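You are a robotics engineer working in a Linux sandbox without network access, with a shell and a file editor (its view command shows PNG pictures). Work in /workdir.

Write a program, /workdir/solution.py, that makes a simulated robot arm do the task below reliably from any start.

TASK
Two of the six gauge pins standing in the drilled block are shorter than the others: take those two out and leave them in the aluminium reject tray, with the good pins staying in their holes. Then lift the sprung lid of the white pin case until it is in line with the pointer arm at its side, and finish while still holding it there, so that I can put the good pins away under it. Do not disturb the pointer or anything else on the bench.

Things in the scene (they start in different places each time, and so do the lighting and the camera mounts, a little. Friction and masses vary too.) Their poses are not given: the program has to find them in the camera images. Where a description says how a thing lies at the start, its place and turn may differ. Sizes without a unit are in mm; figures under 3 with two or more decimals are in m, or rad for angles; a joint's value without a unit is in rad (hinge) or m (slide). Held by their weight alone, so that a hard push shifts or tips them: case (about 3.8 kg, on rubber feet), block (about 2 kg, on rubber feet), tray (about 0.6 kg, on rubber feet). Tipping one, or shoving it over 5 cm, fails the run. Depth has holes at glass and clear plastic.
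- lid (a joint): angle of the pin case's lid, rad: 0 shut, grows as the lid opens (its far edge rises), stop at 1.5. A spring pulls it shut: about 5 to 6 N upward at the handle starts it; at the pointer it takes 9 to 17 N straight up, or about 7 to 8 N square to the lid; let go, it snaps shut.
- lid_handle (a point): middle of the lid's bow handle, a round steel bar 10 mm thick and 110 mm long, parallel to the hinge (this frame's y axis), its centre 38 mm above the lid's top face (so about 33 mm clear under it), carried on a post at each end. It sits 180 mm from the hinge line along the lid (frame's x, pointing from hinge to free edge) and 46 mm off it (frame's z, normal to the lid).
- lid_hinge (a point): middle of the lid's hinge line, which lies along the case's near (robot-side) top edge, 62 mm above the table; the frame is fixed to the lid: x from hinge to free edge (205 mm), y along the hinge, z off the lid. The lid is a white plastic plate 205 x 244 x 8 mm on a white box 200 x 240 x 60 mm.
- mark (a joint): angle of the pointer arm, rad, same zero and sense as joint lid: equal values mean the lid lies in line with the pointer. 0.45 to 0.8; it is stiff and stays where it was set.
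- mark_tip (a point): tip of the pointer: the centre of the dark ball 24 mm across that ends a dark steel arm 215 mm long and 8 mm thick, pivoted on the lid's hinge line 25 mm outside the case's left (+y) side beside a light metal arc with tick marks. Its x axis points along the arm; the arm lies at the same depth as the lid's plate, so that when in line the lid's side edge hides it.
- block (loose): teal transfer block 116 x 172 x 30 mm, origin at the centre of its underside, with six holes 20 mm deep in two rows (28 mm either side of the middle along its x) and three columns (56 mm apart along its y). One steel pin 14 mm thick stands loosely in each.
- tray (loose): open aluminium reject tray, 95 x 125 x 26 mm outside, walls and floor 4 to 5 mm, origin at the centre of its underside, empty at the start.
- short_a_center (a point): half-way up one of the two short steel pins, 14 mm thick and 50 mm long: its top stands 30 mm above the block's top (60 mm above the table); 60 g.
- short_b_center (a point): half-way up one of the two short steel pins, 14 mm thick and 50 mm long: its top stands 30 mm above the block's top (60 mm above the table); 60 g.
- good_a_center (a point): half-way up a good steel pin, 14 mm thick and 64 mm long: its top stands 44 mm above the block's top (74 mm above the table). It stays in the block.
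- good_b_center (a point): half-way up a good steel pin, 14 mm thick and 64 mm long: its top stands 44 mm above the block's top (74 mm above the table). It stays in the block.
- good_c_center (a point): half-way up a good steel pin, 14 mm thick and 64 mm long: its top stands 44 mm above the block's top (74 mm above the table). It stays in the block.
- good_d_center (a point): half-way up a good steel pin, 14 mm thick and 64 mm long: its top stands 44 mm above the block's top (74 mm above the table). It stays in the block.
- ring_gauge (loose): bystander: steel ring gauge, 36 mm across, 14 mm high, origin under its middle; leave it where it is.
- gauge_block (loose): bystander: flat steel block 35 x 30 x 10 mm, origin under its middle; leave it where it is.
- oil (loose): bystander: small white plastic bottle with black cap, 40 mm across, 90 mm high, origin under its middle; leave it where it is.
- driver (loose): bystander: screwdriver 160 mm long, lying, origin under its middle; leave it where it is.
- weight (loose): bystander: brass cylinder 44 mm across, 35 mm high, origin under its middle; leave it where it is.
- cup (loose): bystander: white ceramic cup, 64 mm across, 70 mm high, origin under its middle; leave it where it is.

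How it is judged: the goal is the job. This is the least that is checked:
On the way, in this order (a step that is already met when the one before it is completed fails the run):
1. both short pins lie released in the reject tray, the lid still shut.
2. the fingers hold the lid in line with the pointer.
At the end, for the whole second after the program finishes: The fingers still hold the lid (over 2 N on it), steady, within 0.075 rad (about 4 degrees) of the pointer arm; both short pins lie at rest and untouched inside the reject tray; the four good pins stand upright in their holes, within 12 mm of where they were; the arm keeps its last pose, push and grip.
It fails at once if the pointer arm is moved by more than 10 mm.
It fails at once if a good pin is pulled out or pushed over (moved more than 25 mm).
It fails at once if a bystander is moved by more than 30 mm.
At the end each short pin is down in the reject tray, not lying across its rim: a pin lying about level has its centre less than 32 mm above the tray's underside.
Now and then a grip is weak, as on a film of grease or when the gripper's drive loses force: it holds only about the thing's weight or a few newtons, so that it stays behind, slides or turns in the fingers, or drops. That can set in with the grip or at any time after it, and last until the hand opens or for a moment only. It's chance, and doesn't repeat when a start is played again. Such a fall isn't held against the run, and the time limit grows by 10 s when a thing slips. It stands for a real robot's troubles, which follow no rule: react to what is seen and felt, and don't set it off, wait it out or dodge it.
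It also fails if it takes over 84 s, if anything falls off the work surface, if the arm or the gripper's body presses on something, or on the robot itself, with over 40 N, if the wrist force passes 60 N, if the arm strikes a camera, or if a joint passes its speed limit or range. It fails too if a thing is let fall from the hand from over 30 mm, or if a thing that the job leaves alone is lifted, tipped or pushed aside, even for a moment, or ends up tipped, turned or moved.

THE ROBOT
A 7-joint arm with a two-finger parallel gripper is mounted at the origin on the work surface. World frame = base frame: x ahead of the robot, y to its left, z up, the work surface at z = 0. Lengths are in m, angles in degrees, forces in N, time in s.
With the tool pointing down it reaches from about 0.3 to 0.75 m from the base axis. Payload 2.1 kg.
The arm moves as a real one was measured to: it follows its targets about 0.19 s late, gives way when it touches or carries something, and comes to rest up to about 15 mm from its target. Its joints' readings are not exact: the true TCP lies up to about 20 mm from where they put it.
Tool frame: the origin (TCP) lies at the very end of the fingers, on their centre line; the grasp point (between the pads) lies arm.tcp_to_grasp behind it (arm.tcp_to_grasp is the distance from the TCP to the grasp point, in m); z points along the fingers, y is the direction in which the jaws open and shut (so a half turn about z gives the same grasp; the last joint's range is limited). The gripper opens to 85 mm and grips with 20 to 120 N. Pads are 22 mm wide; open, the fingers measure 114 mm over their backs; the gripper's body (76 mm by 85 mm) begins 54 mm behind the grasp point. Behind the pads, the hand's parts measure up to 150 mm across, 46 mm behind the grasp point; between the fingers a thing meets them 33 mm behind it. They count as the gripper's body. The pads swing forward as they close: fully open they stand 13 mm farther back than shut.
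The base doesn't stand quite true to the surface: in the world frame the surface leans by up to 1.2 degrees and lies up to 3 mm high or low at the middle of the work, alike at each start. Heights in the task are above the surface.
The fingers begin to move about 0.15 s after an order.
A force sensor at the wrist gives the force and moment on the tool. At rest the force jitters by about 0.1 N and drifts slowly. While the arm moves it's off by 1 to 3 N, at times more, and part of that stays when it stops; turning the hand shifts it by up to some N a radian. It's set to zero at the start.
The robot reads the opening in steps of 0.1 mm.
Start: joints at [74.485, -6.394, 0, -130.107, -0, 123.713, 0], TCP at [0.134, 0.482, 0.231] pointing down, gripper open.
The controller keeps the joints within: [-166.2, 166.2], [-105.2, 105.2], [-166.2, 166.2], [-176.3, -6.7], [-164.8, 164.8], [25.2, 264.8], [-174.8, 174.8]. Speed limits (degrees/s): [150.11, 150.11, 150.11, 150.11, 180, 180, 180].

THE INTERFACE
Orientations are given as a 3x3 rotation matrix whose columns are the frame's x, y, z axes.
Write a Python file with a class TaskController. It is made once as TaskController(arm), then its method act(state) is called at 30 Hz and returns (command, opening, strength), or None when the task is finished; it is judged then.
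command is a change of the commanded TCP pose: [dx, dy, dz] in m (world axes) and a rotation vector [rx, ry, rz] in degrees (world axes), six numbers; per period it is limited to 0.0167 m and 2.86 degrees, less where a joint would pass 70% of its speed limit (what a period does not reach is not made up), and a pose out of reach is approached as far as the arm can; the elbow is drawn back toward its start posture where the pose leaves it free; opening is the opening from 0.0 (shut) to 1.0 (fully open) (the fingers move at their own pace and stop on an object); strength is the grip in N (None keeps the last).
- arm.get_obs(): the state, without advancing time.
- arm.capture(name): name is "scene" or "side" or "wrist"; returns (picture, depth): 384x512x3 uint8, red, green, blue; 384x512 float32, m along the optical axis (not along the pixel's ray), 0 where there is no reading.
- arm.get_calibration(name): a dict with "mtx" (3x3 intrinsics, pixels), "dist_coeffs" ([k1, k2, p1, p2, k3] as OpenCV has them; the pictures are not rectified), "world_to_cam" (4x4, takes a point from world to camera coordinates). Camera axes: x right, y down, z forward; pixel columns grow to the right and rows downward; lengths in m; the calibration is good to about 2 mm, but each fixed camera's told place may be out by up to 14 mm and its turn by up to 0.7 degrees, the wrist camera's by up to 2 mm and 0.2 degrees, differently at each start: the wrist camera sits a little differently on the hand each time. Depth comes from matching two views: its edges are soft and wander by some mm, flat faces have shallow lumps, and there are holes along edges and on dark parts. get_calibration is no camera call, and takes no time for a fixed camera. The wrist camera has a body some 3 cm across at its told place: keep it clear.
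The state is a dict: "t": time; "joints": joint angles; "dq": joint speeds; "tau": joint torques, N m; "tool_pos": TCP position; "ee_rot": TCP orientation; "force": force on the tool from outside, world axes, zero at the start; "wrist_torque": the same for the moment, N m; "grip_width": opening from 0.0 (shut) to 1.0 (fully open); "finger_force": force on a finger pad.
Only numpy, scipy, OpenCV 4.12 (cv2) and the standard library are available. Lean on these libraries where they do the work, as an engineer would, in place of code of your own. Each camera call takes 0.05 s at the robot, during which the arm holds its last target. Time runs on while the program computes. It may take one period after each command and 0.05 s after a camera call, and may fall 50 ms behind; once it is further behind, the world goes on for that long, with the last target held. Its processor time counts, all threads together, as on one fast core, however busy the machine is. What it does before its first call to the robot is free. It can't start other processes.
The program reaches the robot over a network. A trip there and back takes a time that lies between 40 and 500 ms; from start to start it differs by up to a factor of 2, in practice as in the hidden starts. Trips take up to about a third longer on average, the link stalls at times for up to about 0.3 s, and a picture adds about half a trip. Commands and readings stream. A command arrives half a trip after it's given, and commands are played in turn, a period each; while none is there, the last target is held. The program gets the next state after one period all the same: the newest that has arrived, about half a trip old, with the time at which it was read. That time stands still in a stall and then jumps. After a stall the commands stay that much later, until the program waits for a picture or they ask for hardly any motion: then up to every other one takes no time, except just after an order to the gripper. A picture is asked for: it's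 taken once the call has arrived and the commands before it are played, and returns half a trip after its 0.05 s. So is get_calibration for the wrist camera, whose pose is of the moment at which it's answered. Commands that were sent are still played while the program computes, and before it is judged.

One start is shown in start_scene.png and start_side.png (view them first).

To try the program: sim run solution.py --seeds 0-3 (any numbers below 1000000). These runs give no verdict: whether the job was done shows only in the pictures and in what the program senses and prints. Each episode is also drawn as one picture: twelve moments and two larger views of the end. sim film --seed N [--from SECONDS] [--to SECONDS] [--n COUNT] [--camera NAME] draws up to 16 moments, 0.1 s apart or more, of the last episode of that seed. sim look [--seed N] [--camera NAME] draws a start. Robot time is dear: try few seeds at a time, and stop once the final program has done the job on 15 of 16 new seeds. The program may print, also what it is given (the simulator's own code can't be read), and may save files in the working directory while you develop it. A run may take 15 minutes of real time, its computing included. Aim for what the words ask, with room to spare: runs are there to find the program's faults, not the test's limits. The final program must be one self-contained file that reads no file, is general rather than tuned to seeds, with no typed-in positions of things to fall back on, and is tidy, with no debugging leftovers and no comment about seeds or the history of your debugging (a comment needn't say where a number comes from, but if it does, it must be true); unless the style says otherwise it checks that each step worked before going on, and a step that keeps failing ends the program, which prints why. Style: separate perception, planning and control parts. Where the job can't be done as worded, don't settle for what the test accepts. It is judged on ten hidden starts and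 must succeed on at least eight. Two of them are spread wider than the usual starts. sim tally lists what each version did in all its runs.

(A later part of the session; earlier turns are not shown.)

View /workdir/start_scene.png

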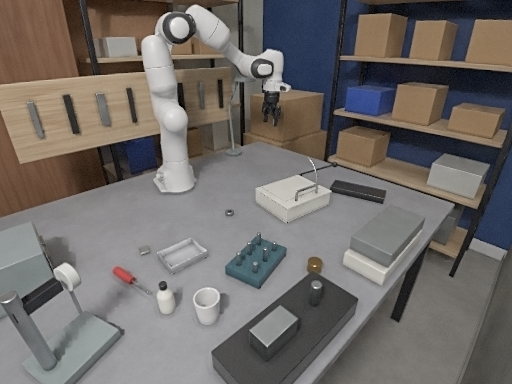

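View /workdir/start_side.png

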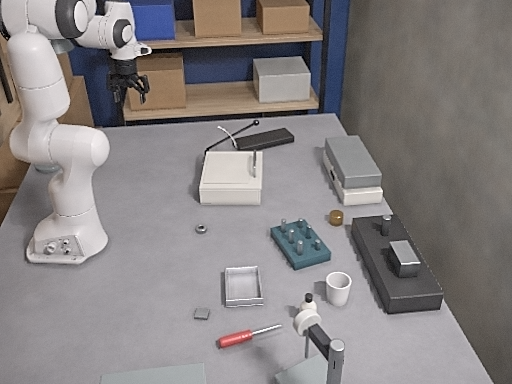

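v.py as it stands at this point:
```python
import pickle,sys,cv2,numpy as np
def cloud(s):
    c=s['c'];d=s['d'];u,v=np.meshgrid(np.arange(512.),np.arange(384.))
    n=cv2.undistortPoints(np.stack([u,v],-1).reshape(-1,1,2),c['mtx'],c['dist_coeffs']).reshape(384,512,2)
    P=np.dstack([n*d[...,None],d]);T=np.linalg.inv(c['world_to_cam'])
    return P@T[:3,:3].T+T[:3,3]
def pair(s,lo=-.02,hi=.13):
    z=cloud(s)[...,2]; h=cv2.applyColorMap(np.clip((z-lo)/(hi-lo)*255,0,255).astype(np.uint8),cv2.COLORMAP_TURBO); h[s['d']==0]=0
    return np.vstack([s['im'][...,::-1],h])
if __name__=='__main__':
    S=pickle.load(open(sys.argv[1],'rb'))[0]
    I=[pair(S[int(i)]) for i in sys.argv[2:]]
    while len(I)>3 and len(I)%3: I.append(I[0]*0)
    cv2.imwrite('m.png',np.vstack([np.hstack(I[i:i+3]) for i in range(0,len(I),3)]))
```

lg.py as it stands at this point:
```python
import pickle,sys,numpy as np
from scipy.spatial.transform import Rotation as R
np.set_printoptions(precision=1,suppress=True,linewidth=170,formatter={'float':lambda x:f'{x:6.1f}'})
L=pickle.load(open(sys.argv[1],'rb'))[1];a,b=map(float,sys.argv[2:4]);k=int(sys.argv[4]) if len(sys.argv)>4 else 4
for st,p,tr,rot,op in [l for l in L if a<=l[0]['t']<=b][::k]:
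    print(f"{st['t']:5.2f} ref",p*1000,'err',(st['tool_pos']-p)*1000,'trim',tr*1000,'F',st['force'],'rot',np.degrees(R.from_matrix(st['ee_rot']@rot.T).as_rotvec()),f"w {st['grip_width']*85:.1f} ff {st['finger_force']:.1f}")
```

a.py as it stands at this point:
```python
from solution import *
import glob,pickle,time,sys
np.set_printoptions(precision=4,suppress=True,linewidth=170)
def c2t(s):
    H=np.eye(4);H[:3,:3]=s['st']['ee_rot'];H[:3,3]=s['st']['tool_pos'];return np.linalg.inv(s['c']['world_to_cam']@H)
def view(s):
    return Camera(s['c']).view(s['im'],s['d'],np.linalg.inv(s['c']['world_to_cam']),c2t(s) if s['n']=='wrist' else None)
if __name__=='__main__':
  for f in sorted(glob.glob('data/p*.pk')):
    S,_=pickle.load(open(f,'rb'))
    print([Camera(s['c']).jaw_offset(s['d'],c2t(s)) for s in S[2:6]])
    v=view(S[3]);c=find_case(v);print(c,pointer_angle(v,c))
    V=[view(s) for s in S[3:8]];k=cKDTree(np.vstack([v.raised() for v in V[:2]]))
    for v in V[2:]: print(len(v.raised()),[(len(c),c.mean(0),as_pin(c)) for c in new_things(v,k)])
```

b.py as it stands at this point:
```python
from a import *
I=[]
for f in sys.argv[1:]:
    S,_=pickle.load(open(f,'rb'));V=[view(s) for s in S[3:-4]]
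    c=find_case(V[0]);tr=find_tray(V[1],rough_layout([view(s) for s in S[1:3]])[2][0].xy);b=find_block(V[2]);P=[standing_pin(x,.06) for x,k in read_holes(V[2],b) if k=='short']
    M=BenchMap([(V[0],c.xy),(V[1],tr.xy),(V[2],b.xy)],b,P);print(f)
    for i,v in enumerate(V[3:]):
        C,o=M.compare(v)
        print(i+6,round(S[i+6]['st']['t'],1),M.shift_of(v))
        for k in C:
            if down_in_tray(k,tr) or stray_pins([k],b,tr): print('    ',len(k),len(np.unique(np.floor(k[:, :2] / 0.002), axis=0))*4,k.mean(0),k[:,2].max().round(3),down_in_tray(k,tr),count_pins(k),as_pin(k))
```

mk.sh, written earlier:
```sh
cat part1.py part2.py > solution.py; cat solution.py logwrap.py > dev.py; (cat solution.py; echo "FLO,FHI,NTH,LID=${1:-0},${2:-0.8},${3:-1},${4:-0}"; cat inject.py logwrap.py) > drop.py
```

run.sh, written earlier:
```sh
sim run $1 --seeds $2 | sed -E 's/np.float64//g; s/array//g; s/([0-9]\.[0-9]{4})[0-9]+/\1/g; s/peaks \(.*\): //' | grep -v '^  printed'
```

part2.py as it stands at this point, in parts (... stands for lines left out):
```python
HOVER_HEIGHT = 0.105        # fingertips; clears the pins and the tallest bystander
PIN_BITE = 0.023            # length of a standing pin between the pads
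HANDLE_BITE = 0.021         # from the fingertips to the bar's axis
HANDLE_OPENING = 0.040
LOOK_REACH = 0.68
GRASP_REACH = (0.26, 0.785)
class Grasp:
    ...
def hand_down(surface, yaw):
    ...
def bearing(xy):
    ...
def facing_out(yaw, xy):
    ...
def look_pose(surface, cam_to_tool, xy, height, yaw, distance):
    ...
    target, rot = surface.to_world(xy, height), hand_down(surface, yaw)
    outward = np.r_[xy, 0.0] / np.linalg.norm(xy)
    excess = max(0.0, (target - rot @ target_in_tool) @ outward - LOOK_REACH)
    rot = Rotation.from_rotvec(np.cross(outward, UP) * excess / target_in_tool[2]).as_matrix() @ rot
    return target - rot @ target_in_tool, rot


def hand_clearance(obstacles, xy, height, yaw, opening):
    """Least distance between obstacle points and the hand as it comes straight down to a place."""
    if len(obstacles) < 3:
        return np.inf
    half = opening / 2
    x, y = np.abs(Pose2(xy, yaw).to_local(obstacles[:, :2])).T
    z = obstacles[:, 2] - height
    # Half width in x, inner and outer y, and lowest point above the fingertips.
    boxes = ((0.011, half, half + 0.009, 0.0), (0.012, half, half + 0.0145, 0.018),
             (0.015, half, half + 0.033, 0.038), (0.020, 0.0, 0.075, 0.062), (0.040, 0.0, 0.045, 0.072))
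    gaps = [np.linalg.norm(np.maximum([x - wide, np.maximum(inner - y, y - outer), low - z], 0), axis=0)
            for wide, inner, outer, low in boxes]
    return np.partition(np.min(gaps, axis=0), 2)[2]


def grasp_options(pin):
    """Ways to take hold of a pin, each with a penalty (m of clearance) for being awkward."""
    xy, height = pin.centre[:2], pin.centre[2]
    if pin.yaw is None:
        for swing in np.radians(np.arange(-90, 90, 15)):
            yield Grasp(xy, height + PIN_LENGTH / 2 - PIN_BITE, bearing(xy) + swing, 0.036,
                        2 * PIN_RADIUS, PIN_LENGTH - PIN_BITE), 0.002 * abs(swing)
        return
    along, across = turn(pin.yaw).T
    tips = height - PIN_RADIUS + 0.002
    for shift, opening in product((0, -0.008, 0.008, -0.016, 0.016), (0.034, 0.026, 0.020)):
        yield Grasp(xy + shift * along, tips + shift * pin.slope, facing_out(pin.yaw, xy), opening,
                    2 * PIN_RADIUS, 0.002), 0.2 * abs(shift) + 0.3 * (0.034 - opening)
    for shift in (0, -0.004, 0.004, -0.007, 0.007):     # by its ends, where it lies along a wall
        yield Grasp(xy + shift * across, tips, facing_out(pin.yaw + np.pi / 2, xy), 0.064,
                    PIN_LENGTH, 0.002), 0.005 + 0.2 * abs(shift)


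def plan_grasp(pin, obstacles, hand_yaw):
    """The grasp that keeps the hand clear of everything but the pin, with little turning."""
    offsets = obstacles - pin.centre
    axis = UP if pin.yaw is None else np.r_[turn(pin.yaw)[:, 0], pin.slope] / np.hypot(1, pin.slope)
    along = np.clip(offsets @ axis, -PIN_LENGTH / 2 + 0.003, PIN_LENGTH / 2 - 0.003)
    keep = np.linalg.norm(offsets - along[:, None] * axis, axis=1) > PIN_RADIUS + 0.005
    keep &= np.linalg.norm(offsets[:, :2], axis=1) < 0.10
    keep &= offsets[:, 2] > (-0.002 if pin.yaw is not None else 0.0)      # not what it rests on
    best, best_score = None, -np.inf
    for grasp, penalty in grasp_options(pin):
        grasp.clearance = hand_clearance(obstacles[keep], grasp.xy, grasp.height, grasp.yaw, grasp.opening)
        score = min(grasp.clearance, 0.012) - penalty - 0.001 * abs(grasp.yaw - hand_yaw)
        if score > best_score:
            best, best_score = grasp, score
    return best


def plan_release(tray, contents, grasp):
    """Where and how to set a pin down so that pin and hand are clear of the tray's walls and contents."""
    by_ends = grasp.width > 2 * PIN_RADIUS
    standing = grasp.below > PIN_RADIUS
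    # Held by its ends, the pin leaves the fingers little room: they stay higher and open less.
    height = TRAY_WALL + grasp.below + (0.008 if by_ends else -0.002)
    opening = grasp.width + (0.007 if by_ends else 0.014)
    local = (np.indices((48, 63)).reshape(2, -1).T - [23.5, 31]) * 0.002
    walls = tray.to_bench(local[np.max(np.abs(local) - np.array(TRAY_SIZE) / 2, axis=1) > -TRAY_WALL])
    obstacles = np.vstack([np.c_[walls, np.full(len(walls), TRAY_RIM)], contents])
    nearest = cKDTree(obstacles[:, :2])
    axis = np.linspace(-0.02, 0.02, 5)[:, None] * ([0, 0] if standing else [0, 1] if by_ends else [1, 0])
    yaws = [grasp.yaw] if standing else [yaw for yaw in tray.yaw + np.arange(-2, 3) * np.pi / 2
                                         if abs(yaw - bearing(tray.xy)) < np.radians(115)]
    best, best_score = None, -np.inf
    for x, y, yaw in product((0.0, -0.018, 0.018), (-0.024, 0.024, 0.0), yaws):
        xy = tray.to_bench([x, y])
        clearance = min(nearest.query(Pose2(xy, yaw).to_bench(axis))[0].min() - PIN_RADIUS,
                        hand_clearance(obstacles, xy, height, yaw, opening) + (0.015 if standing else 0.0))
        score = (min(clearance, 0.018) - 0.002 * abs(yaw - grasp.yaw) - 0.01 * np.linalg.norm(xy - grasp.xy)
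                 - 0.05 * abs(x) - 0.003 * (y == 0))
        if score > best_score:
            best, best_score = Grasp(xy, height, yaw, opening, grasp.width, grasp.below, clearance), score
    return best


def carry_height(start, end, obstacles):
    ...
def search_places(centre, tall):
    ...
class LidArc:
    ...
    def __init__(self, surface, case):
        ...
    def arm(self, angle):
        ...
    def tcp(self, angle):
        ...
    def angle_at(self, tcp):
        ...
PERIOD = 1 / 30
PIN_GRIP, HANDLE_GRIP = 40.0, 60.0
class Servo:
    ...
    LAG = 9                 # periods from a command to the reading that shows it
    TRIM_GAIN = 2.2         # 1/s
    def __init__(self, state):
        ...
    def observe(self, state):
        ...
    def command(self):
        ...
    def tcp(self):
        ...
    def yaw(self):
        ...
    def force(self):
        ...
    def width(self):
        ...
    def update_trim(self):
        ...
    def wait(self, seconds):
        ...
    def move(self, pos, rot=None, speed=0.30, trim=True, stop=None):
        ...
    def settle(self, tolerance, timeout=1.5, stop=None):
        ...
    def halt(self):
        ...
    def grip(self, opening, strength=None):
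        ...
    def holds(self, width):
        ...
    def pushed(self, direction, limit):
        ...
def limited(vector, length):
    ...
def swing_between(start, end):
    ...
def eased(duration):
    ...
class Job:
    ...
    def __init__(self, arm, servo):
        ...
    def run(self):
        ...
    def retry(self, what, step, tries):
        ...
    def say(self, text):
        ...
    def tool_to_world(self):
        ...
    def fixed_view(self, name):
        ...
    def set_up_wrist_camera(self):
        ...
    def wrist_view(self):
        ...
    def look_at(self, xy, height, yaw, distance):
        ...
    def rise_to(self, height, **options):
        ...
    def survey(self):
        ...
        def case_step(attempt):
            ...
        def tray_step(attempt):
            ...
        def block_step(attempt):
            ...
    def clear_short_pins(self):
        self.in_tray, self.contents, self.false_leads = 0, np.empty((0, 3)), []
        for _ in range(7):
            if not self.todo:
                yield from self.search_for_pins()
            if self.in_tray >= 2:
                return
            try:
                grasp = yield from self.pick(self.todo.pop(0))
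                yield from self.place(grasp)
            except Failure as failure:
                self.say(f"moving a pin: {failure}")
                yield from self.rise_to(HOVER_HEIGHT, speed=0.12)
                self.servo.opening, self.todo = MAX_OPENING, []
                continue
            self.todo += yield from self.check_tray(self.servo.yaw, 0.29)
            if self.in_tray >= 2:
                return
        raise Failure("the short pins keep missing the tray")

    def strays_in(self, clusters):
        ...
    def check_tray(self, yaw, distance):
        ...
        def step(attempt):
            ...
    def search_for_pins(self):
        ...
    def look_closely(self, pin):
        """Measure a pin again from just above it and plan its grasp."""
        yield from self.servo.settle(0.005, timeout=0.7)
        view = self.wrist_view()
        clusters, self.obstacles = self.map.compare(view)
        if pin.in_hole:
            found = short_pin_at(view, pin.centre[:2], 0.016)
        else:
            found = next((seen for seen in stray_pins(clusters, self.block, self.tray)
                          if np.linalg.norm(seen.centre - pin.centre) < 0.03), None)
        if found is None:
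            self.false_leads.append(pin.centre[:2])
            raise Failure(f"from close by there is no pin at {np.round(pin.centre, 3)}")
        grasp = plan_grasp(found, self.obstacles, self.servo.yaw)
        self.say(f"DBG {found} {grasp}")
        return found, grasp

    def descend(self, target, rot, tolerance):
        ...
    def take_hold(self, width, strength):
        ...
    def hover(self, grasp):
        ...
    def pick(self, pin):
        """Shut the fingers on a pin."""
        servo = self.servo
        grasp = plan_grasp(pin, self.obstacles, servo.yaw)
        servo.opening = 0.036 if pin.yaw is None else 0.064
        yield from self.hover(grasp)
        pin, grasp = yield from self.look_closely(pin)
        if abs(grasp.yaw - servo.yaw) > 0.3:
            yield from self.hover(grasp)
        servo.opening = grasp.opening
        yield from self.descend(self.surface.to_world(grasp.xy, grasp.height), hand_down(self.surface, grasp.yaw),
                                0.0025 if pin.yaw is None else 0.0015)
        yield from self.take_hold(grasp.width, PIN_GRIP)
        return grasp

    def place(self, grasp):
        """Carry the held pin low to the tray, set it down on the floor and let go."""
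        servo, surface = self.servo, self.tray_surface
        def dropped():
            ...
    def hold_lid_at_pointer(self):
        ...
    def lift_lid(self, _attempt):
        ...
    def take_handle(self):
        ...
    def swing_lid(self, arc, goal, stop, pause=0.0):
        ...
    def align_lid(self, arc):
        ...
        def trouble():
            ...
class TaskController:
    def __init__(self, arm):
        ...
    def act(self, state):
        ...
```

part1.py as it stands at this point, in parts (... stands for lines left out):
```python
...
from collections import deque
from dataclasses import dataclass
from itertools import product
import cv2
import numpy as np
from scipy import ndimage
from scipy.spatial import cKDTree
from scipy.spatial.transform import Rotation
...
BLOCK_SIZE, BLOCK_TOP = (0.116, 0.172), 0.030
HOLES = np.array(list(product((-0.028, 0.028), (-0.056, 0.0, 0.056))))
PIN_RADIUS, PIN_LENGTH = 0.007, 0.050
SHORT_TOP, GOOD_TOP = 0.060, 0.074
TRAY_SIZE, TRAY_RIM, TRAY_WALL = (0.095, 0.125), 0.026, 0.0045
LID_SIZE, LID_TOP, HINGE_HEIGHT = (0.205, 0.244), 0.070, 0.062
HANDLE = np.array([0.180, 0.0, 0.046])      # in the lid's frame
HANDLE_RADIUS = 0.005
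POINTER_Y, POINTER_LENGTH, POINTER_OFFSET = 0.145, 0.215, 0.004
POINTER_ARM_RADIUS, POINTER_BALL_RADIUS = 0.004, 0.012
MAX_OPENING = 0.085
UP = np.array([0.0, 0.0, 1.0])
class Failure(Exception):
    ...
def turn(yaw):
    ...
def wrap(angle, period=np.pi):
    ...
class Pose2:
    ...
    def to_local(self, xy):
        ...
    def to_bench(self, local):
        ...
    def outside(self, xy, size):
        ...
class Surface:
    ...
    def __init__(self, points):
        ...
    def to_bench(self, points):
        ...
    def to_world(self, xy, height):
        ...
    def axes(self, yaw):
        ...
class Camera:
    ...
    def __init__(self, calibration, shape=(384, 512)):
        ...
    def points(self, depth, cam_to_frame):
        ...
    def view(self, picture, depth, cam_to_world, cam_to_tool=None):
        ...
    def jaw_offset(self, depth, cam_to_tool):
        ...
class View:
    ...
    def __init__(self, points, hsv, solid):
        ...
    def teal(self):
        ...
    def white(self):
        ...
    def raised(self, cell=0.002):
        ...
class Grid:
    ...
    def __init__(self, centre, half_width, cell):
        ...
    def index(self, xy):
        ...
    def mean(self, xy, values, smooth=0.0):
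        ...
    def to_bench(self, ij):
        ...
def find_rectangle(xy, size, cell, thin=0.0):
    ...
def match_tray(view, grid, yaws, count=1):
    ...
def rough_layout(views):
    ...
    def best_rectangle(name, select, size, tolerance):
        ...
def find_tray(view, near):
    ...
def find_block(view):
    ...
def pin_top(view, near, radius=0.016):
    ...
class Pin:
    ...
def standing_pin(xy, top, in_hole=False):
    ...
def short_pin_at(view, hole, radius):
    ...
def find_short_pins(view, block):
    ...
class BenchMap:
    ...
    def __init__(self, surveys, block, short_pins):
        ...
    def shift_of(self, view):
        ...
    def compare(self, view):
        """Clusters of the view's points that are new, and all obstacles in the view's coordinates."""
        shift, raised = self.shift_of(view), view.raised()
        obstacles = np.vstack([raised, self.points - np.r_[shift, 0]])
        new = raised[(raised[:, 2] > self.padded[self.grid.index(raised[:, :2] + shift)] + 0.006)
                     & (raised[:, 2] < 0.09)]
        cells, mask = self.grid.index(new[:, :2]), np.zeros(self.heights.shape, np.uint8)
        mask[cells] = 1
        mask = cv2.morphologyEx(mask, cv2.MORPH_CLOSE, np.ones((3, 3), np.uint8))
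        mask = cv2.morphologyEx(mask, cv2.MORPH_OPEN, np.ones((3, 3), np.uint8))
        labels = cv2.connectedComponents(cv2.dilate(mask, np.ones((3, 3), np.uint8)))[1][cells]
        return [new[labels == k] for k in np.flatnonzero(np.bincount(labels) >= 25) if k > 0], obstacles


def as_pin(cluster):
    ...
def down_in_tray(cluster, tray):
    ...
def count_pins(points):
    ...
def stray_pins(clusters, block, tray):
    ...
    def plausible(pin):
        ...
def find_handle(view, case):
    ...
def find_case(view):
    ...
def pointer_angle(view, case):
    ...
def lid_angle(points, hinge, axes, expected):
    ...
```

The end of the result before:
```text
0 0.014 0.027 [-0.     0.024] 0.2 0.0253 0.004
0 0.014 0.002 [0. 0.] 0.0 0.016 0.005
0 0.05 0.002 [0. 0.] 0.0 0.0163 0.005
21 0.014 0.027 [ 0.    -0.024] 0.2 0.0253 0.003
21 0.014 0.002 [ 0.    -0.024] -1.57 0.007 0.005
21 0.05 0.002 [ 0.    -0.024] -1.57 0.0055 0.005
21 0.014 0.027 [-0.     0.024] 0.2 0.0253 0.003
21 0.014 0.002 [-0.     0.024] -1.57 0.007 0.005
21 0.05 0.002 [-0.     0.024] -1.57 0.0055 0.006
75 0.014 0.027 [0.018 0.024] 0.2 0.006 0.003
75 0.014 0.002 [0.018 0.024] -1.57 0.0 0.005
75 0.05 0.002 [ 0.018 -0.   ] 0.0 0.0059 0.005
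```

```bash
cd /workdir; sed -i 's/product((0.0, -0.018, 0.018), (-0.024, 0.024, 0.0), yaws)/product((0.0, -0.015, 0.015, -0.025, 0.025), (-0.024, 0.024, 0.0), yaws)/; s/- 0.003 \* (y == 0))/- 0.008 * (y == 0))/' part2.py; sh mk.sh 0.6 1.6 2 0; sed -i "s/| grep -v/| sed -E 's\/Grasp\\\\(xy=[^)]*\\\\)\/\/; s\/, width.*clearance\/ clr\/' | grep -v -e drawn -e 'handle moved' -e/" run.sh; cat run.sh; sh run.sh drop.py 10-15
```

```text
sim run $1 --seeds $2 | sed -E 's/np.float64//g; s/array//g; s/([0-9]\.[0-9]{4})[0-9]+/\1/g; s/peaks \(.*\): //' | sed -E 's/Grasp\(xy=[^)]*\)//; s/, width.*clearance/ clr/' | grep -v -e drawn -e 'handle moved' -e '^  printed'
seed 10: ran (40.04 s, 0.97 s of it while the program computed)
  {'wrist_N': 12.02, 'joint_speed': 0.48}
    [  7.3 s] found everything; the pointer stands at 0.537 rad
    [  8.8 s] DBG Pin(centre=([ 0.6160, -0.2161,  0.0356]), yaw=None, slope=0.0, in_hole=True) , height=(0.0376), yaw=(-0.8611), opening=0.036 clr=(0.0187))
    [ 11.5 s] DBG carry 0.093 [ 0.    -0.024] -0.78 0.0258
    [ 17.1 s] 1 pin(s) in the tray
    [ 19.1 s] DBG Pin(centre=([ 0.6652, -0.2794,  0.0357]), yaw=None, slope=0.0, in_hole=True) , height=(0.0377), yaw=(-0.9212), opening=0.036 clr=(0.0188))
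    [ 22.2 s] DBG carry 0.094 [-0.     0.024] -0.84 0.0264
    [ 23.7 s] INJECT pin at 1.50
    [ 27.9 s] 2 pin(s) in the tray
    [ 36.9 s] DBG lid 0.394 kin 0.398
    [ 38.5 s] DBG lid 0.534 kin 0.539
    [ 38.5 s] holding the lid at 0.534 rad
    data/r1799222070_24486.pk
seed 11: ran (54.75 s, 1.23 s of it while the program computed)
  {'wrist_N': 11.04, 'joint_speed': 0.41}
    [  7.8 s] found everything; the pointer stands at 0.749 rad
    [  9.6 s] DBG Pin(centre=([ 0.4995 , -0.2664,  0.0350]), yaw=None, slope=0.0, in_hole=True) , height=(0.0370), yaw=(-1.0135), opening=0.036 clr=(0.0165))
    [ 12.6 s] DBG carry 0.093 [ 0.    -0.024] -1.01 0.0270
    [ 18.3 s] 1 pin(s) in the tray
    [ 20.2 s] DBG Pin(centre=([ 0.5316, -0.1580,  0.0353]), yaw=None, slope=0.0, in_hole=True) , height=(0.0373), yaw=(-0.8126), opening=0.036 clr=(0.0162))
    [ 22.9 s] DBG carry 0.093 [0.    0.024] -0.81 0.0260
    [ 23.8 s] INJECT pin at 0.83
    [ 24.3 s] moving a pin: it slipped out of the fingers
    [ 28.0 s] 1 pin(s) in the tray
    [ 29.9 s] DBG Pin(centre=([ 0.4459, -0.1871,  0.0067]), yaw=(-2.8728), slope=(-0.0013), in_hole=False) , height=(0.0017), yaw=(0.2687), opening=0.034 clr=(0.0115))
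    [ 33.6 s] DBG carry 0.090 [0.    0.024] -1.57 0.0070
    [ 41.4 s] 2 pin(s) in the tray
    [ 51.5 s] DBG lid 0.604 kin 0.603
    [ 53.1 s] DBG lid 0.742 kin 0.744
    [ 53.1 s] holding the lid at 0.742 rad
    data/r1799222069_24490.pk
seed 12: ran (49.18 s, 1.17 s of it while the program computed)
  {'wrist_N': 13.79, 'joint_speed': 0.47}
    [  7.4 s] found everything; the pointer stands at 0.512 rad
    [  8.8 s] DBG Pin(centre=([ 0.6200, -0.2001,  0.0354]), yaw=None, slope=0.0, in_hole=True) , height=(0.0374), yaw=(0.4731), opening=0.036 clr=(0.0188))
    [ 11.7 s] DBG carry 0.093 [ 0.    -0.024] 0.47 0.0245
    [ 17.3 s] 1 pin(s) in the tray
    [ 19.4 s] DBG Pin(centre=([ 0.6911, -0.1633,  0.0351]), yaw=None, slope=0.0, in_hole=True) , height=(0.0371), yaw=(0.2915), opening=0.036 clr=(0.0120))
    [ 22.5 s] DBG carry 0.135 [0.    0.024] 0.29 0.0249
    [ 23.4 s] INJECT pin at 0.93
    [ 24.0 s] moving a pin: it slipped out of the fingers
    [ 27.5 s] DBG Pin(centre=([ 0.6648 , -0.1410,  0.0369]), yaw=(2.3917), slope=(0.0264), in_hole=False) , height=(0.0319), yaw=(0.8209), opening=0.064 clr=(0.0130))
    [ 30.7 s] DBG carry 0.135 [0.    0.024] 1.57 0.0055
    [ 37.9 s] 2 pin(s) in the tray
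    [ 46.0 s] DBG lid 0.380 kin 0.369
    [ 47.5 s] DBG lid 0.513 kin 0.505
    [ 47.5 s] holding the lid at 0.513 rad
    data/r1799222069_24491.pk
seed 13: ran (55.76 s, 1.32 s of it while the program computed)
  {'wrist_N': 13.49, 'joint_speed': 0.52}
    [  7.6 s] found everything; the pointer stands at 0.631 rad
    [  9.3 s] DBG Pin(centre=([ 0.6866, -0.0107,  0.0351]), yaw=None, slope=0.0, in_hole=True) , height=(0.0371), yaw=(-0.8010), opening=0.036 clr=(0.0173))
    [ 12.8 s] DBG carry 0.093 [0.    0.024] -0.91 0.0269
    [ 18.5 s] 1 pin(s) in the tray
    [ 20.6 s] DBG Pin(centre=([0.6843, 0.0424 , 0.0354]), yaw=None, slope=0.0, in_hole=True) , height=(0.0374), yaw=(0.0619), opening=0.036 clr=(0.0366))
    [ 24.0 s] DBG carry 0.093 [-0.    -0.024] -0.07 0.0251
    [ 24.8 s] INJECT pin at 0.83
    [ 25.5 s] moving a pin: it slipped out of the fingers
    [ 30.7 s] 1 pin(s) in the tray
    [ 32.8 s] DBG Pin(centre=([ 0.6129, -0.0594,  0.0068]), yaw=(0.9207), slope=(-0.0151), in_hole=False) , height=(0.0019), yaw=(0.9207), opening=0.034 clr=(0.0115))
    [ 36.4 s] DBG carry 0.090 [-0.    -0.024] 1.57 0.0070
    [ 43.8 s] 2 pin(s) in the tray
    [ 52.5 s] DBG lid 0.502 kin 0.491
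    [ 54.1 s] DBG lid 0.628 kin 0.619
    [ 54.1 s] holding the lid at 0.628 rad
    data/r1799222070_24492.pk
seed 14: ran (66.52 s, 2.03 s of it while the program computed)
  {'wrist_N': 11.39, 'joint_speed': 0.49}
    [  7.5 s] found everything; the pointer stands at 0.763 rad
    [  9.2 s] DBG Pin(centre=([ 0.5877, -0.0811,  0.0353]), yaw=None, slope=0.0, in_hole=True) , height=(0.0373), yaw=(-0.6608), opening=0.036 clr=(0.0176))
    [ 12.0 s] DBG carry 0.093 [0.    0.024] -0.48 0.0245
    [ 18.2 s] 1 pin(s) in the tray
    [ 20.2 s] DBG Pin(centre=([ 0.6440, -0.0795,  0.0352]), yaw=None, slope=0.0, in_hole=True) , height=(0.0372), yaw=(-0.6464), opening=0.036 clr=(0.0178))
    [ 23.4 s] DBG carry 0.136 [-0.    -0.024] -0.46 0.0232
    [ 24.7 s] INJECT pin at 1.37
    [ 25.3 s] moving a pin: it slipped out of the fingers
    [ 28.6 s] DBG Pin(centre=([ 0.5255, -0.1626,  0.0064]), yaw=(0.8188), slope=(-0.0095), in_hole=False) , height=(0.0014), yaw=(0.8188), opening=0.034 clr=(0.0))
    [ 31.6 s] moving a pin: the fingers met something on the way down
    [ 36.2 s] DBG Pin(centre=([ 0.5258, -0.1633,  0.0065]), yaw=(0.7944), slope=(-0.0144), in_hole=False) , height=(0.0015), yaw=(0.7944), opening=0.034 clr=(0.0))
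    [ 39.2 s] moving a pin: the fingers met something on the way down
    [ 43.7 s] 1 pin(s) in the tray
    [ 45.8 s] DBG Pin(centre=([ 0.5256, -0.1633,  0.0062]), yaw=(0.8302), slope=(-0.0025), in_hole=False) , height=(0.0012), yaw=(0.8302), opening=0.034 clr=(0.0))
    [ 48.0 s] moving a pin: the fingers met something on the way down
    [ 52.3 s] DBG Pin(centre=([ 0.5255, -0.1627,  0.0060]), yaw=(0.8056), slope=(-0.0004), in_hole=False) , height=(0.0010), yaw=(0.8056), opening=0.034 clr=(0.0))
    [ 55.2 s] moving a pin: the fingers met something on the way down
    [ 59.8 s] 1 pin(s) in the tray
    [ 61.8 s] DBG Pin(centre=([ 0.5257, -0.1631,  0.0062]), yaw=(0.8364), slope=(0.0073), in_hole=False) , height=(0.0012), yaw=(0.8364), opening=0.034 clr=(0.0))
    [ 64.0 s] moving a pin: the fingers met something on the way down
    Giving up: the short pins keep missing the tray
    data/r1799222155_26807.pk
seed 15: ran (53.02 s, 1.22 s of it while the program computed)
  {'wrist_N': 11.13, 'joint_speed': 0.49}
    [  7.6 s] found everything; the pointer stands at 0.532 rad
    [  9.4 s] DBG Pin(centre=([ 0.5661, -0.3582,  0.0358]), yaw=None, slope=0.0, in_hole=True) , height=(0.0378), yaw=(-0.8259), opening=0.036 clr=(0.0188))
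    [ 12.2 s] DBG carry 0.093 [-0.    -0.024] -0.96 0.0270
    [ 18.1 s] 1 pin(s) in the tray
    [ 20.0 s] DBG Pin(centre=([ 0.6299, -0.2501  ,  0.0355]), yaw=None, slope=0.0, in_hole=True) , height=(0.0375), yaw=(-0.9015), opening=0.036 clr=(0.0166))
    [ 23.1 s] DBG carry 0.137 [0.    0.024] -1.03 0.0270
    [ 24.5 s] INJECT pin at 1.40
    [ 25.1 s] moving a pin: it slipped out of the fingers
    [ 28.6 s] DBG Pin(centre=([ 0.5300, -0.1048,  0.0068]), yaw=(2.2553), slope=(-0.0100), in_hole=False) , height=(0.0018), yaw=(-0.8862), opening=0.034 clr=(0.0193))
    [ 33.5 s] DBG carry 0.090 [0.    0.024] -1.57 0.0070
    [ 40.7 s] 2 pin(s) in the tray
    [ 49.8 s] DBG lid 0.406 kin 0.399
    [ 51.3 s] DBG lid 0.530 kin 0.524
    [ 51.3 s] holding the lid at 0.530 rad
    data/r1799222172_27386.pk
6 run
```

```bash
cd /workdir; python3 v.py data/r*26807.pk 9 10 12; python3 lg.py data/r*26807.pk 29.5 32 5
```

View /workdir/m.png

```text
29.52 ref [ 524.0 -161.6   54.7] err [  -3.5    6.2   24.1] trim [  -2.1   -0.4    2.7] F [   0.1    0.4   -0.2] rot [   0.3    0.2   -0.6] w 34.1 ff 0.0
29.68 ref [ 524.0 -161.6   54.7] err [  -5.3    4.7    6.1] trim [  -0.1   -2.0    2.7] F [  -0.0    0.7   -0.4] rot [   0.4    0.5   -0.5] w 34.1 ff 0.0
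29.85 ref [ 524.0 -161.6   54.7] err [  -5.4    3.5    2.3] trim [   2.0   -3.4    2.2] F [  -0.3    0.1    0.0] rot [   0.4    0.6   -0.4] w 34.1 ff 0.0
30.02 ref [ 524.0 -161.6   54.7] err [  -2.0    1.6    4.9] trim [   3.3   -4.3    0.8] F [  -0.4    0.2   -0.3] rot [   0.3    0.3   -0.4] w 34.1 ff 0.0
30.18 ref [ 524.0 -161.6   54.7] err [   0.1    0.1    6.0] trim [   3.5   -4.5   -1.3] F [  -0.2   -0.1    0.1] rot [   0.2    0.1   -0.4] w 34.1 ff 0.0
30.35 ref [ 524.0 -161.6   54.7] err [   0.6   -0.7    4.6] trim [   3.3   -4.4   -3.3] F [  -0.0    0.4   -0.2] rot [   0.2    0.2   -0.4] w 34.1 ff 0.0
30.52 ref [ 524.0 -161.6   54.7] err [   0.0   -0.9    2.1] trim [   3.2   -4.1   -4.4] F [   0.2   -0.0    0.3] rot [   0.3    0.4   -0.4] w 34.1 ff 0.0
30.68 ref [ 524.0 -161.6   54.5] err [  -0.5   -0.8    0.3] trim [   3.3   -3.8   -4.7] F [   0.1   -0.2    0.1] rot [   0.3    0.5   -0.4] w 34.1 ff 0.0
30.85 ref [ 524.2 -161.7   49.0] err [  -0.8   -0.6    4.7] trim [   3.5   -3.5   -4.5] F [   0.1   -0.1    0.0] rot [   0.3    0.5   -0.4] w 34.1 ff 0.0
31.02 ref [ 524.6 -162.0   38.5] err [  -1.0   -0.4   14.3] trim [   3.7   -3.2   -4.1] F [   0.0    0.1    0.7] rot [   0.3    0.5   -0.4] w 34.1 ff 0.0
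31.18 ref [ 525.0 -162.3   26.6] err [  -0.9   -0.1   21.3] trim [   3.8   -2.9   -4.1] F [  -0.4   -0.0    0.7] rot [   0.3    0.4   -0.3] w 34.1 ff 0.0
31.35 ref [ 525.4 -162.5   16.8] err [  -1.3    0.2   20.8] trim [   3.9   -2.8   -4.1] F [  -0.6   -0.0   -0.2] rot [   0.3    0.3   -0.4] w 34.1 ff 0.0
31.52 ref [ 525.5 -162.6   12.7] err [   0.3   -0.0   17.0] trim [   4.0   -2.7   -4.1] F [   0.3    0.2    1.6] rot [   0.3    0.2   -0.3] w 34.1 ff 0.1
31.68 ref [ 526.6 -162.6   30.0] err [   0.4   -0.2   -4.3] trim [   3.8   -2.6   -4.1] F [  -3.3    1.3   10.0] rot [   0.3    0.1   -0.3] w 34.1 ff 5.0
31.85 ref [ 525.9 -162.1   51.0] err [   1.8   -0.9  -24.8] trim [   3.6   -2.5   -4.1] F [  -3.2    1.1    4.1] rot [   0.3    0.0   -0.3] w 34.1 ff 2.1
```

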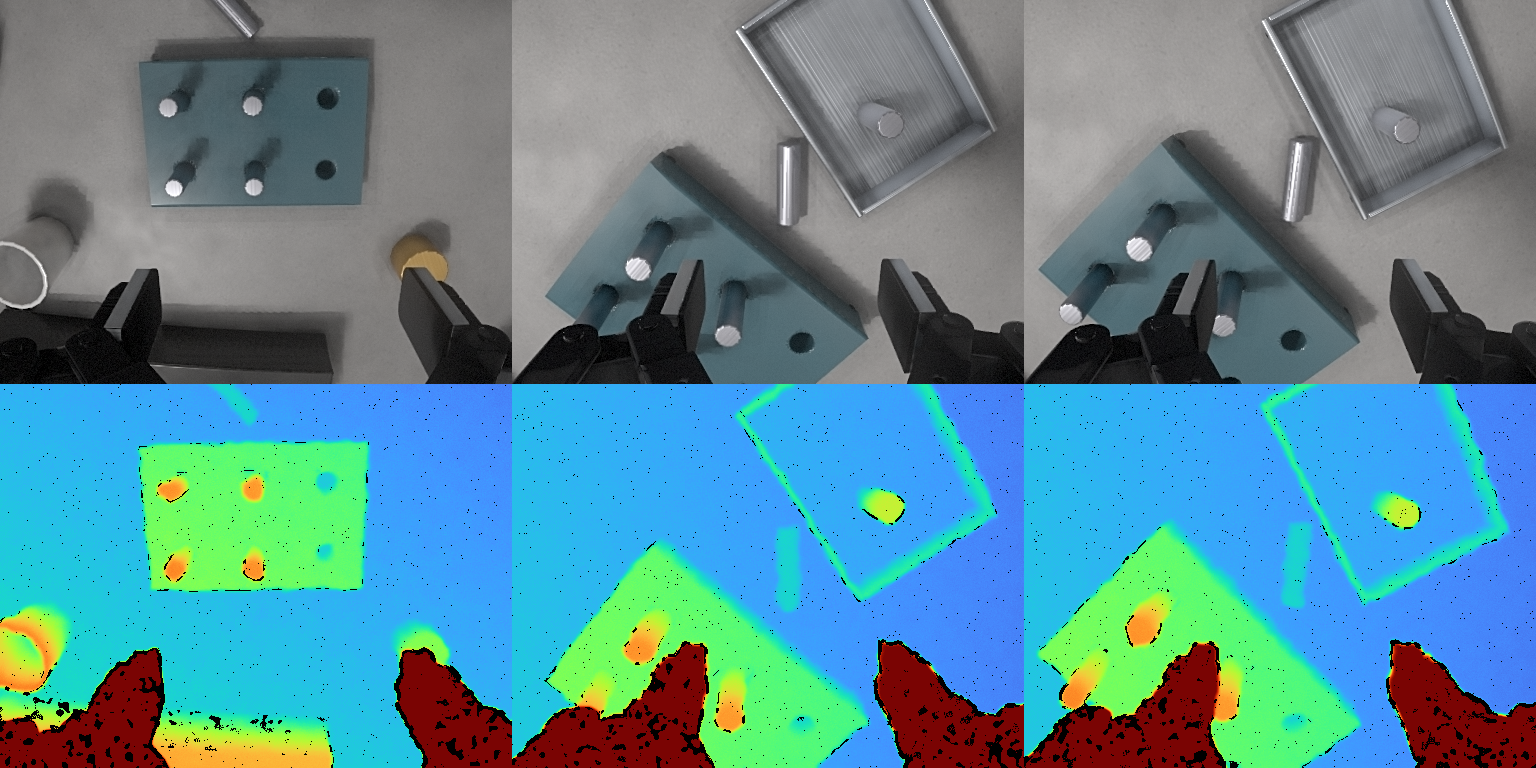

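```bash
cd /workdir; python3 - <<'E'
def rep(a,b,n=1):
    global s
    assert s.count(a)>=1,a
    s=s.replace(a,b)
s=open('part1.py').read()
rep("""        obstacles = np.vstack([raised, self.points - np.r_[shift, 0]])
""","""        seen = np.zeros(self.heights.shape, np.uint8)
        seen[self.grid.index(view.xy[view.solid] + shift)] = 1
        unseen = cv2.dilate(seen, np.ones((5, 5), np.uint8))[self.grid.index(self.points[:, :2])] == 0
        obstacles = np.vstack([raised, self.points[unseen] - np.r_[shift, 0]])
""")
open('part1.py','w').write(s)
s=open('part2.py').read()
a=s.index("def hand_clearance("); b=s.index("def plan_release")
s=s[:a]+'''def hand_clearance(obstacles, xy, height, yaw, opening):
    """Least gap (negative: overlap) between obstacle points and the hand coming straight down."""
    if len(obstacles) < 3:
        return np.inf
    half = opening / 2
    x, y = np.abs(Pose2(xy, yaw).to_local(obstacles[:, :2])).T
    z = obstacles[:, 2] - height
    # Half width in x, inner and outer y, and lowest point above the fingertips.
    boxes = ((0.011, half, half + 0.008, 0.0), (0.011, half, half + 0.013, 0.010),
             (0.015, half, half + 0.032, 0.038), (0.020, -1.0, 0.075, 0.062), (0.040, -1.0, 0.045, 0.072))
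    gaps = [np.max([x - wide, inner - y, y - outer, low - z], axis=0) for wide, inner, outer, low in boxes]
    return np.partition(np.min(gaps, axis=0), 2)[2]


def grasp_options(pin):
    """Ways to take hold of a pin, each with a penalty (m of clearance) for being awkward."""
    xy, height, thickness = pin.centre[:2], pin.centre[2], 2 * PIN_RADIUS
    if pin.yaw is None:
        for swing in np.radians(np.arange(-90, 90, 15)):
            yield Grasp(xy, height + PIN_LENGTH / 2 - PIN_BITE, bearing(xy) + swing, 0.036,
                        thickness, PIN_LENGTH - PIN_BITE), 0.002 * abs(swing)
        return
    along, across = turn(pin.yaw).T
    tips = height - PIN_RADIUS + 0.002
    # From the sides. Jaws that come a little askew or off centre roll the pin into line as they shut.
    for shift, skew, (play, side) in product((0, -0.008, 0.008, -0.016, 0.016), (0, -0.25, 0.25),
                                             ((0.020, 0), (0.012, 0), (0.005, 0), (0.012, -0.003), (0.012, 0.003))):
        opening = thickness + play + 0.024 * abs(skew)
        penalty = 0.12 * abs(shift) + 0.008 * abs(skew) + 0.2 * (0.020 - play + 2 * abs(side))
        yield Grasp(xy + shift * along + side * across, tips + shift * pin.slope, facing_out(pin.yaw + skew, xy),
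                    opening, thickness, 0.002), penalty
    # By its ends, where it lies along a wall or close to a standing pin.
    for side, play in product((0, -0.004, 0.004, -0.007, 0.007), (0.014, 0.008)):
        yield Grasp(xy + side * across, tips, facing_out(pin.yaw + np.pi / 2, xy), PIN_LENGTH + play,
                    PIN_LENGTH, 0.002), 0.006 + 0.2 * abs(side) + 0.1 * (0.014 - play) + 0.03 * abs(pin.slope)


def plan_grasp(pin, obstacles, hand_yaw, blocked):
    """The grasp that keeps the hand clear of everything but the pin, and is unlike the blocked ones."""
    obstacles = obstacles[np.linalg.norm(obstacles[:, :2] - pin.centre[:2], axis=1) < 0.10]
    offsets = obstacles - pin.centre
    axis = UP if pin.yaw is None else np.r_[turn(pin.yaw)[:, 0], pin.slope] / np.hypot(1, pin.slope)
    along = np.clip(offsets @ axis, -PIN_LENGTH / 2 + 0.004, PIN_LENGTH / 2 - 0.004)
    others = np.linalg.norm(offsets - along[:, None] * axis, axis=1) > PIN_RADIUS + 0.005
    obstacles = obstacles[others & (offsets[:, 2] > -0.002)]        # nor what the pin rests on
    best, best_score = None, -np.inf
    for grasp, penalty in grasp_options(pin):
        grasp.clearance = hand_clearance(obstacles, grasp.xy, grasp.height, grasp.yaw, grasp.opening)
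        penalty += 0.0005 * abs(grasp.yaw - hand_yaw) + 0.01 * sum(
            np.linalg.norm(grasp.xy - old.xy) < 0.005 and abs(grasp.yaw - old.yaw) < 0.12 for old in blocked)
        # The first millimetres of clearance matter most.
        score = min(grasp.clearance, 0.012) + 2 * min(grasp.clearance, 0.003) - penalty
        if score > best_score:
            best, best_score = grasp, score
    return best


'''+s[b:]
rep("self.obstacles, self.servo.yaw)","self.obstacles, self.servo.yaw, self.failed_grasps)")
rep("self.obstacles, servo.yaw)","self.obstacles, servo.yaw, self.failed_grasps)")
rep("self.in_tray, self.contents, self.false_leads = 0, np.empty((0, 3)), []","self.in_tray, self.contents = 0, np.empty((0, 3))\n        self.false_leads, self.failed_grasps = [], []")
rep("""        yield from self.descend(self.surface.to_world(grasp.xy, grasp.height), hand_down(self.surface, grasp.yaw),
                                0.0025 if pin.yaw is None else 0.0015)
        yield from self.take_hold(grasp.width, PIN_GRIP)
""","""        try:
            yield from self.descend(self.surface.to_world(grasp.xy, grasp.height), hand_down(self.surface, grasp.yaw),
                                    0.0025 if pin.yaw is None else 0.0015)
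            yield from self.take_hold(grasp.width, PIN_GRIP)
        except Failure:
            self.failed_grasps.append(grasp)
            raise
""")
open('part2.py','w').write(s)
E
sh mk.sh 1.2 1.55 2 0; cat > b.py <<'E'
from a import *
for f in sys.argv[1:]:
    S,_=pickle.load(open(f,'rb'));V=[view(s) for s in S[3:-4]]
    c=find_case(V[0]);tr=find_tray(V[1],rough_layout([view(s) for s in S[1:3]])[2][0].xy);b=find_block(V[2]);P=find_short_pins(V[2],b)
    M=BenchMap([(V[0],c.xy),(V[1],tr.xy),(V[2],b.xy)],b,P);print(f)
    for i,v in enumerate(V[3:10]):
        C,o=M.compare(v)
        for p in stray_pins(C,b,tr):
            t=time.process_time();g=plan_grasp(p,o,0,[]);print(i+6,p.centre,p.yaw and round(wrap(g.yaw-p.yaw),2),(g.xy-p.centre[:2]),round(g.opening,3),round(g.clearance,4),round(time.process_time()-t,3))
E
OMP_NUM_THREADS=1 python3 b.py data/r*26807.pk data/r*24491.pk data/r*18894.pk data/r*24490.pk data/r*14310.pk data/r*14311.pk data/r*18893.pk
```

```text
data/r1799222155_26807.pk
9 [ 0.5321 -0.1606  0.0066] -0.25 [ 0.0022 -0.0021] 0.032 0.0034 0.036
10 [ 0.5265 -0.1628  0.0065] -0.25 [0.0054 0.0059] 0.032 0.003 0.039
11 [ 0.5318 -0.1599  0.0069] -0.25 [0. 0.] 0.025 0.0024 0.036
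12 [ 0.5259 -0.1638  0.0058] -0.25 [0.0056 0.0057] 0.025 0.0047 0.031
data/r1799222069_24491.pk
9 [ 0.661  -0.1405  0.0369] 0.0 [ 0.0122 -0.0104] 0.034 0.0093 0.011
10 [ 0.665  -0.1412  0.0368] 0.0 [ 0.0118 -0.0108] 0.034 0.0099 0.009
data/r1799221887_18894.pk
9 [ 0.6496 -0.2663  0.037 ] -0.0 [ 0.0109 -0.0117] 0.034 0.0097 0.013
10 [ 0.65   -0.267   0.0372] 0.0 [ 0.0103 -0.0123] 0.034 0.0102 0.013
data/r1799222069_24490.pk
10 [ 0.444  -0.1936  0.0066] -0.25 [0. 0.] 0.04 0.0113 0.035
11 [ 0.4461 -0.1878  0.0068] -0.25 [0. 0.] 0.04 0.013 0.036
data/r1799221629_14310.pk
9 [ 0.4886 -0.209   0.0066] 0.0 [0. 0.] 0.034 0.0121 0.02
10 [ 0.4908 -0.2029  0.0069] 0.0 [-0.0003  0.008 ] 0.034 0.0126 0.018
data/r1799221629_14311.pk
9 [ 0.5219 -0.1518  0.0067] 0.0 [0. 0.] 0.034 0.0172 0.019
10 [ 0.5236 -0.1519  0.0064] 0.0 [0. 0.] 0.034 0.0193 0.015
data/r1799221887_18893.pk
9 [ 0.6797 -0.0538  0.0371] 0.0 [ 0.0079 -0.0009] 0.034 0.0173 0.011
10 [ 0.6782 -0.0515  0.0371] 0.0 [ 0.0079 -0.0009] 0.034 0.016 0.01
```

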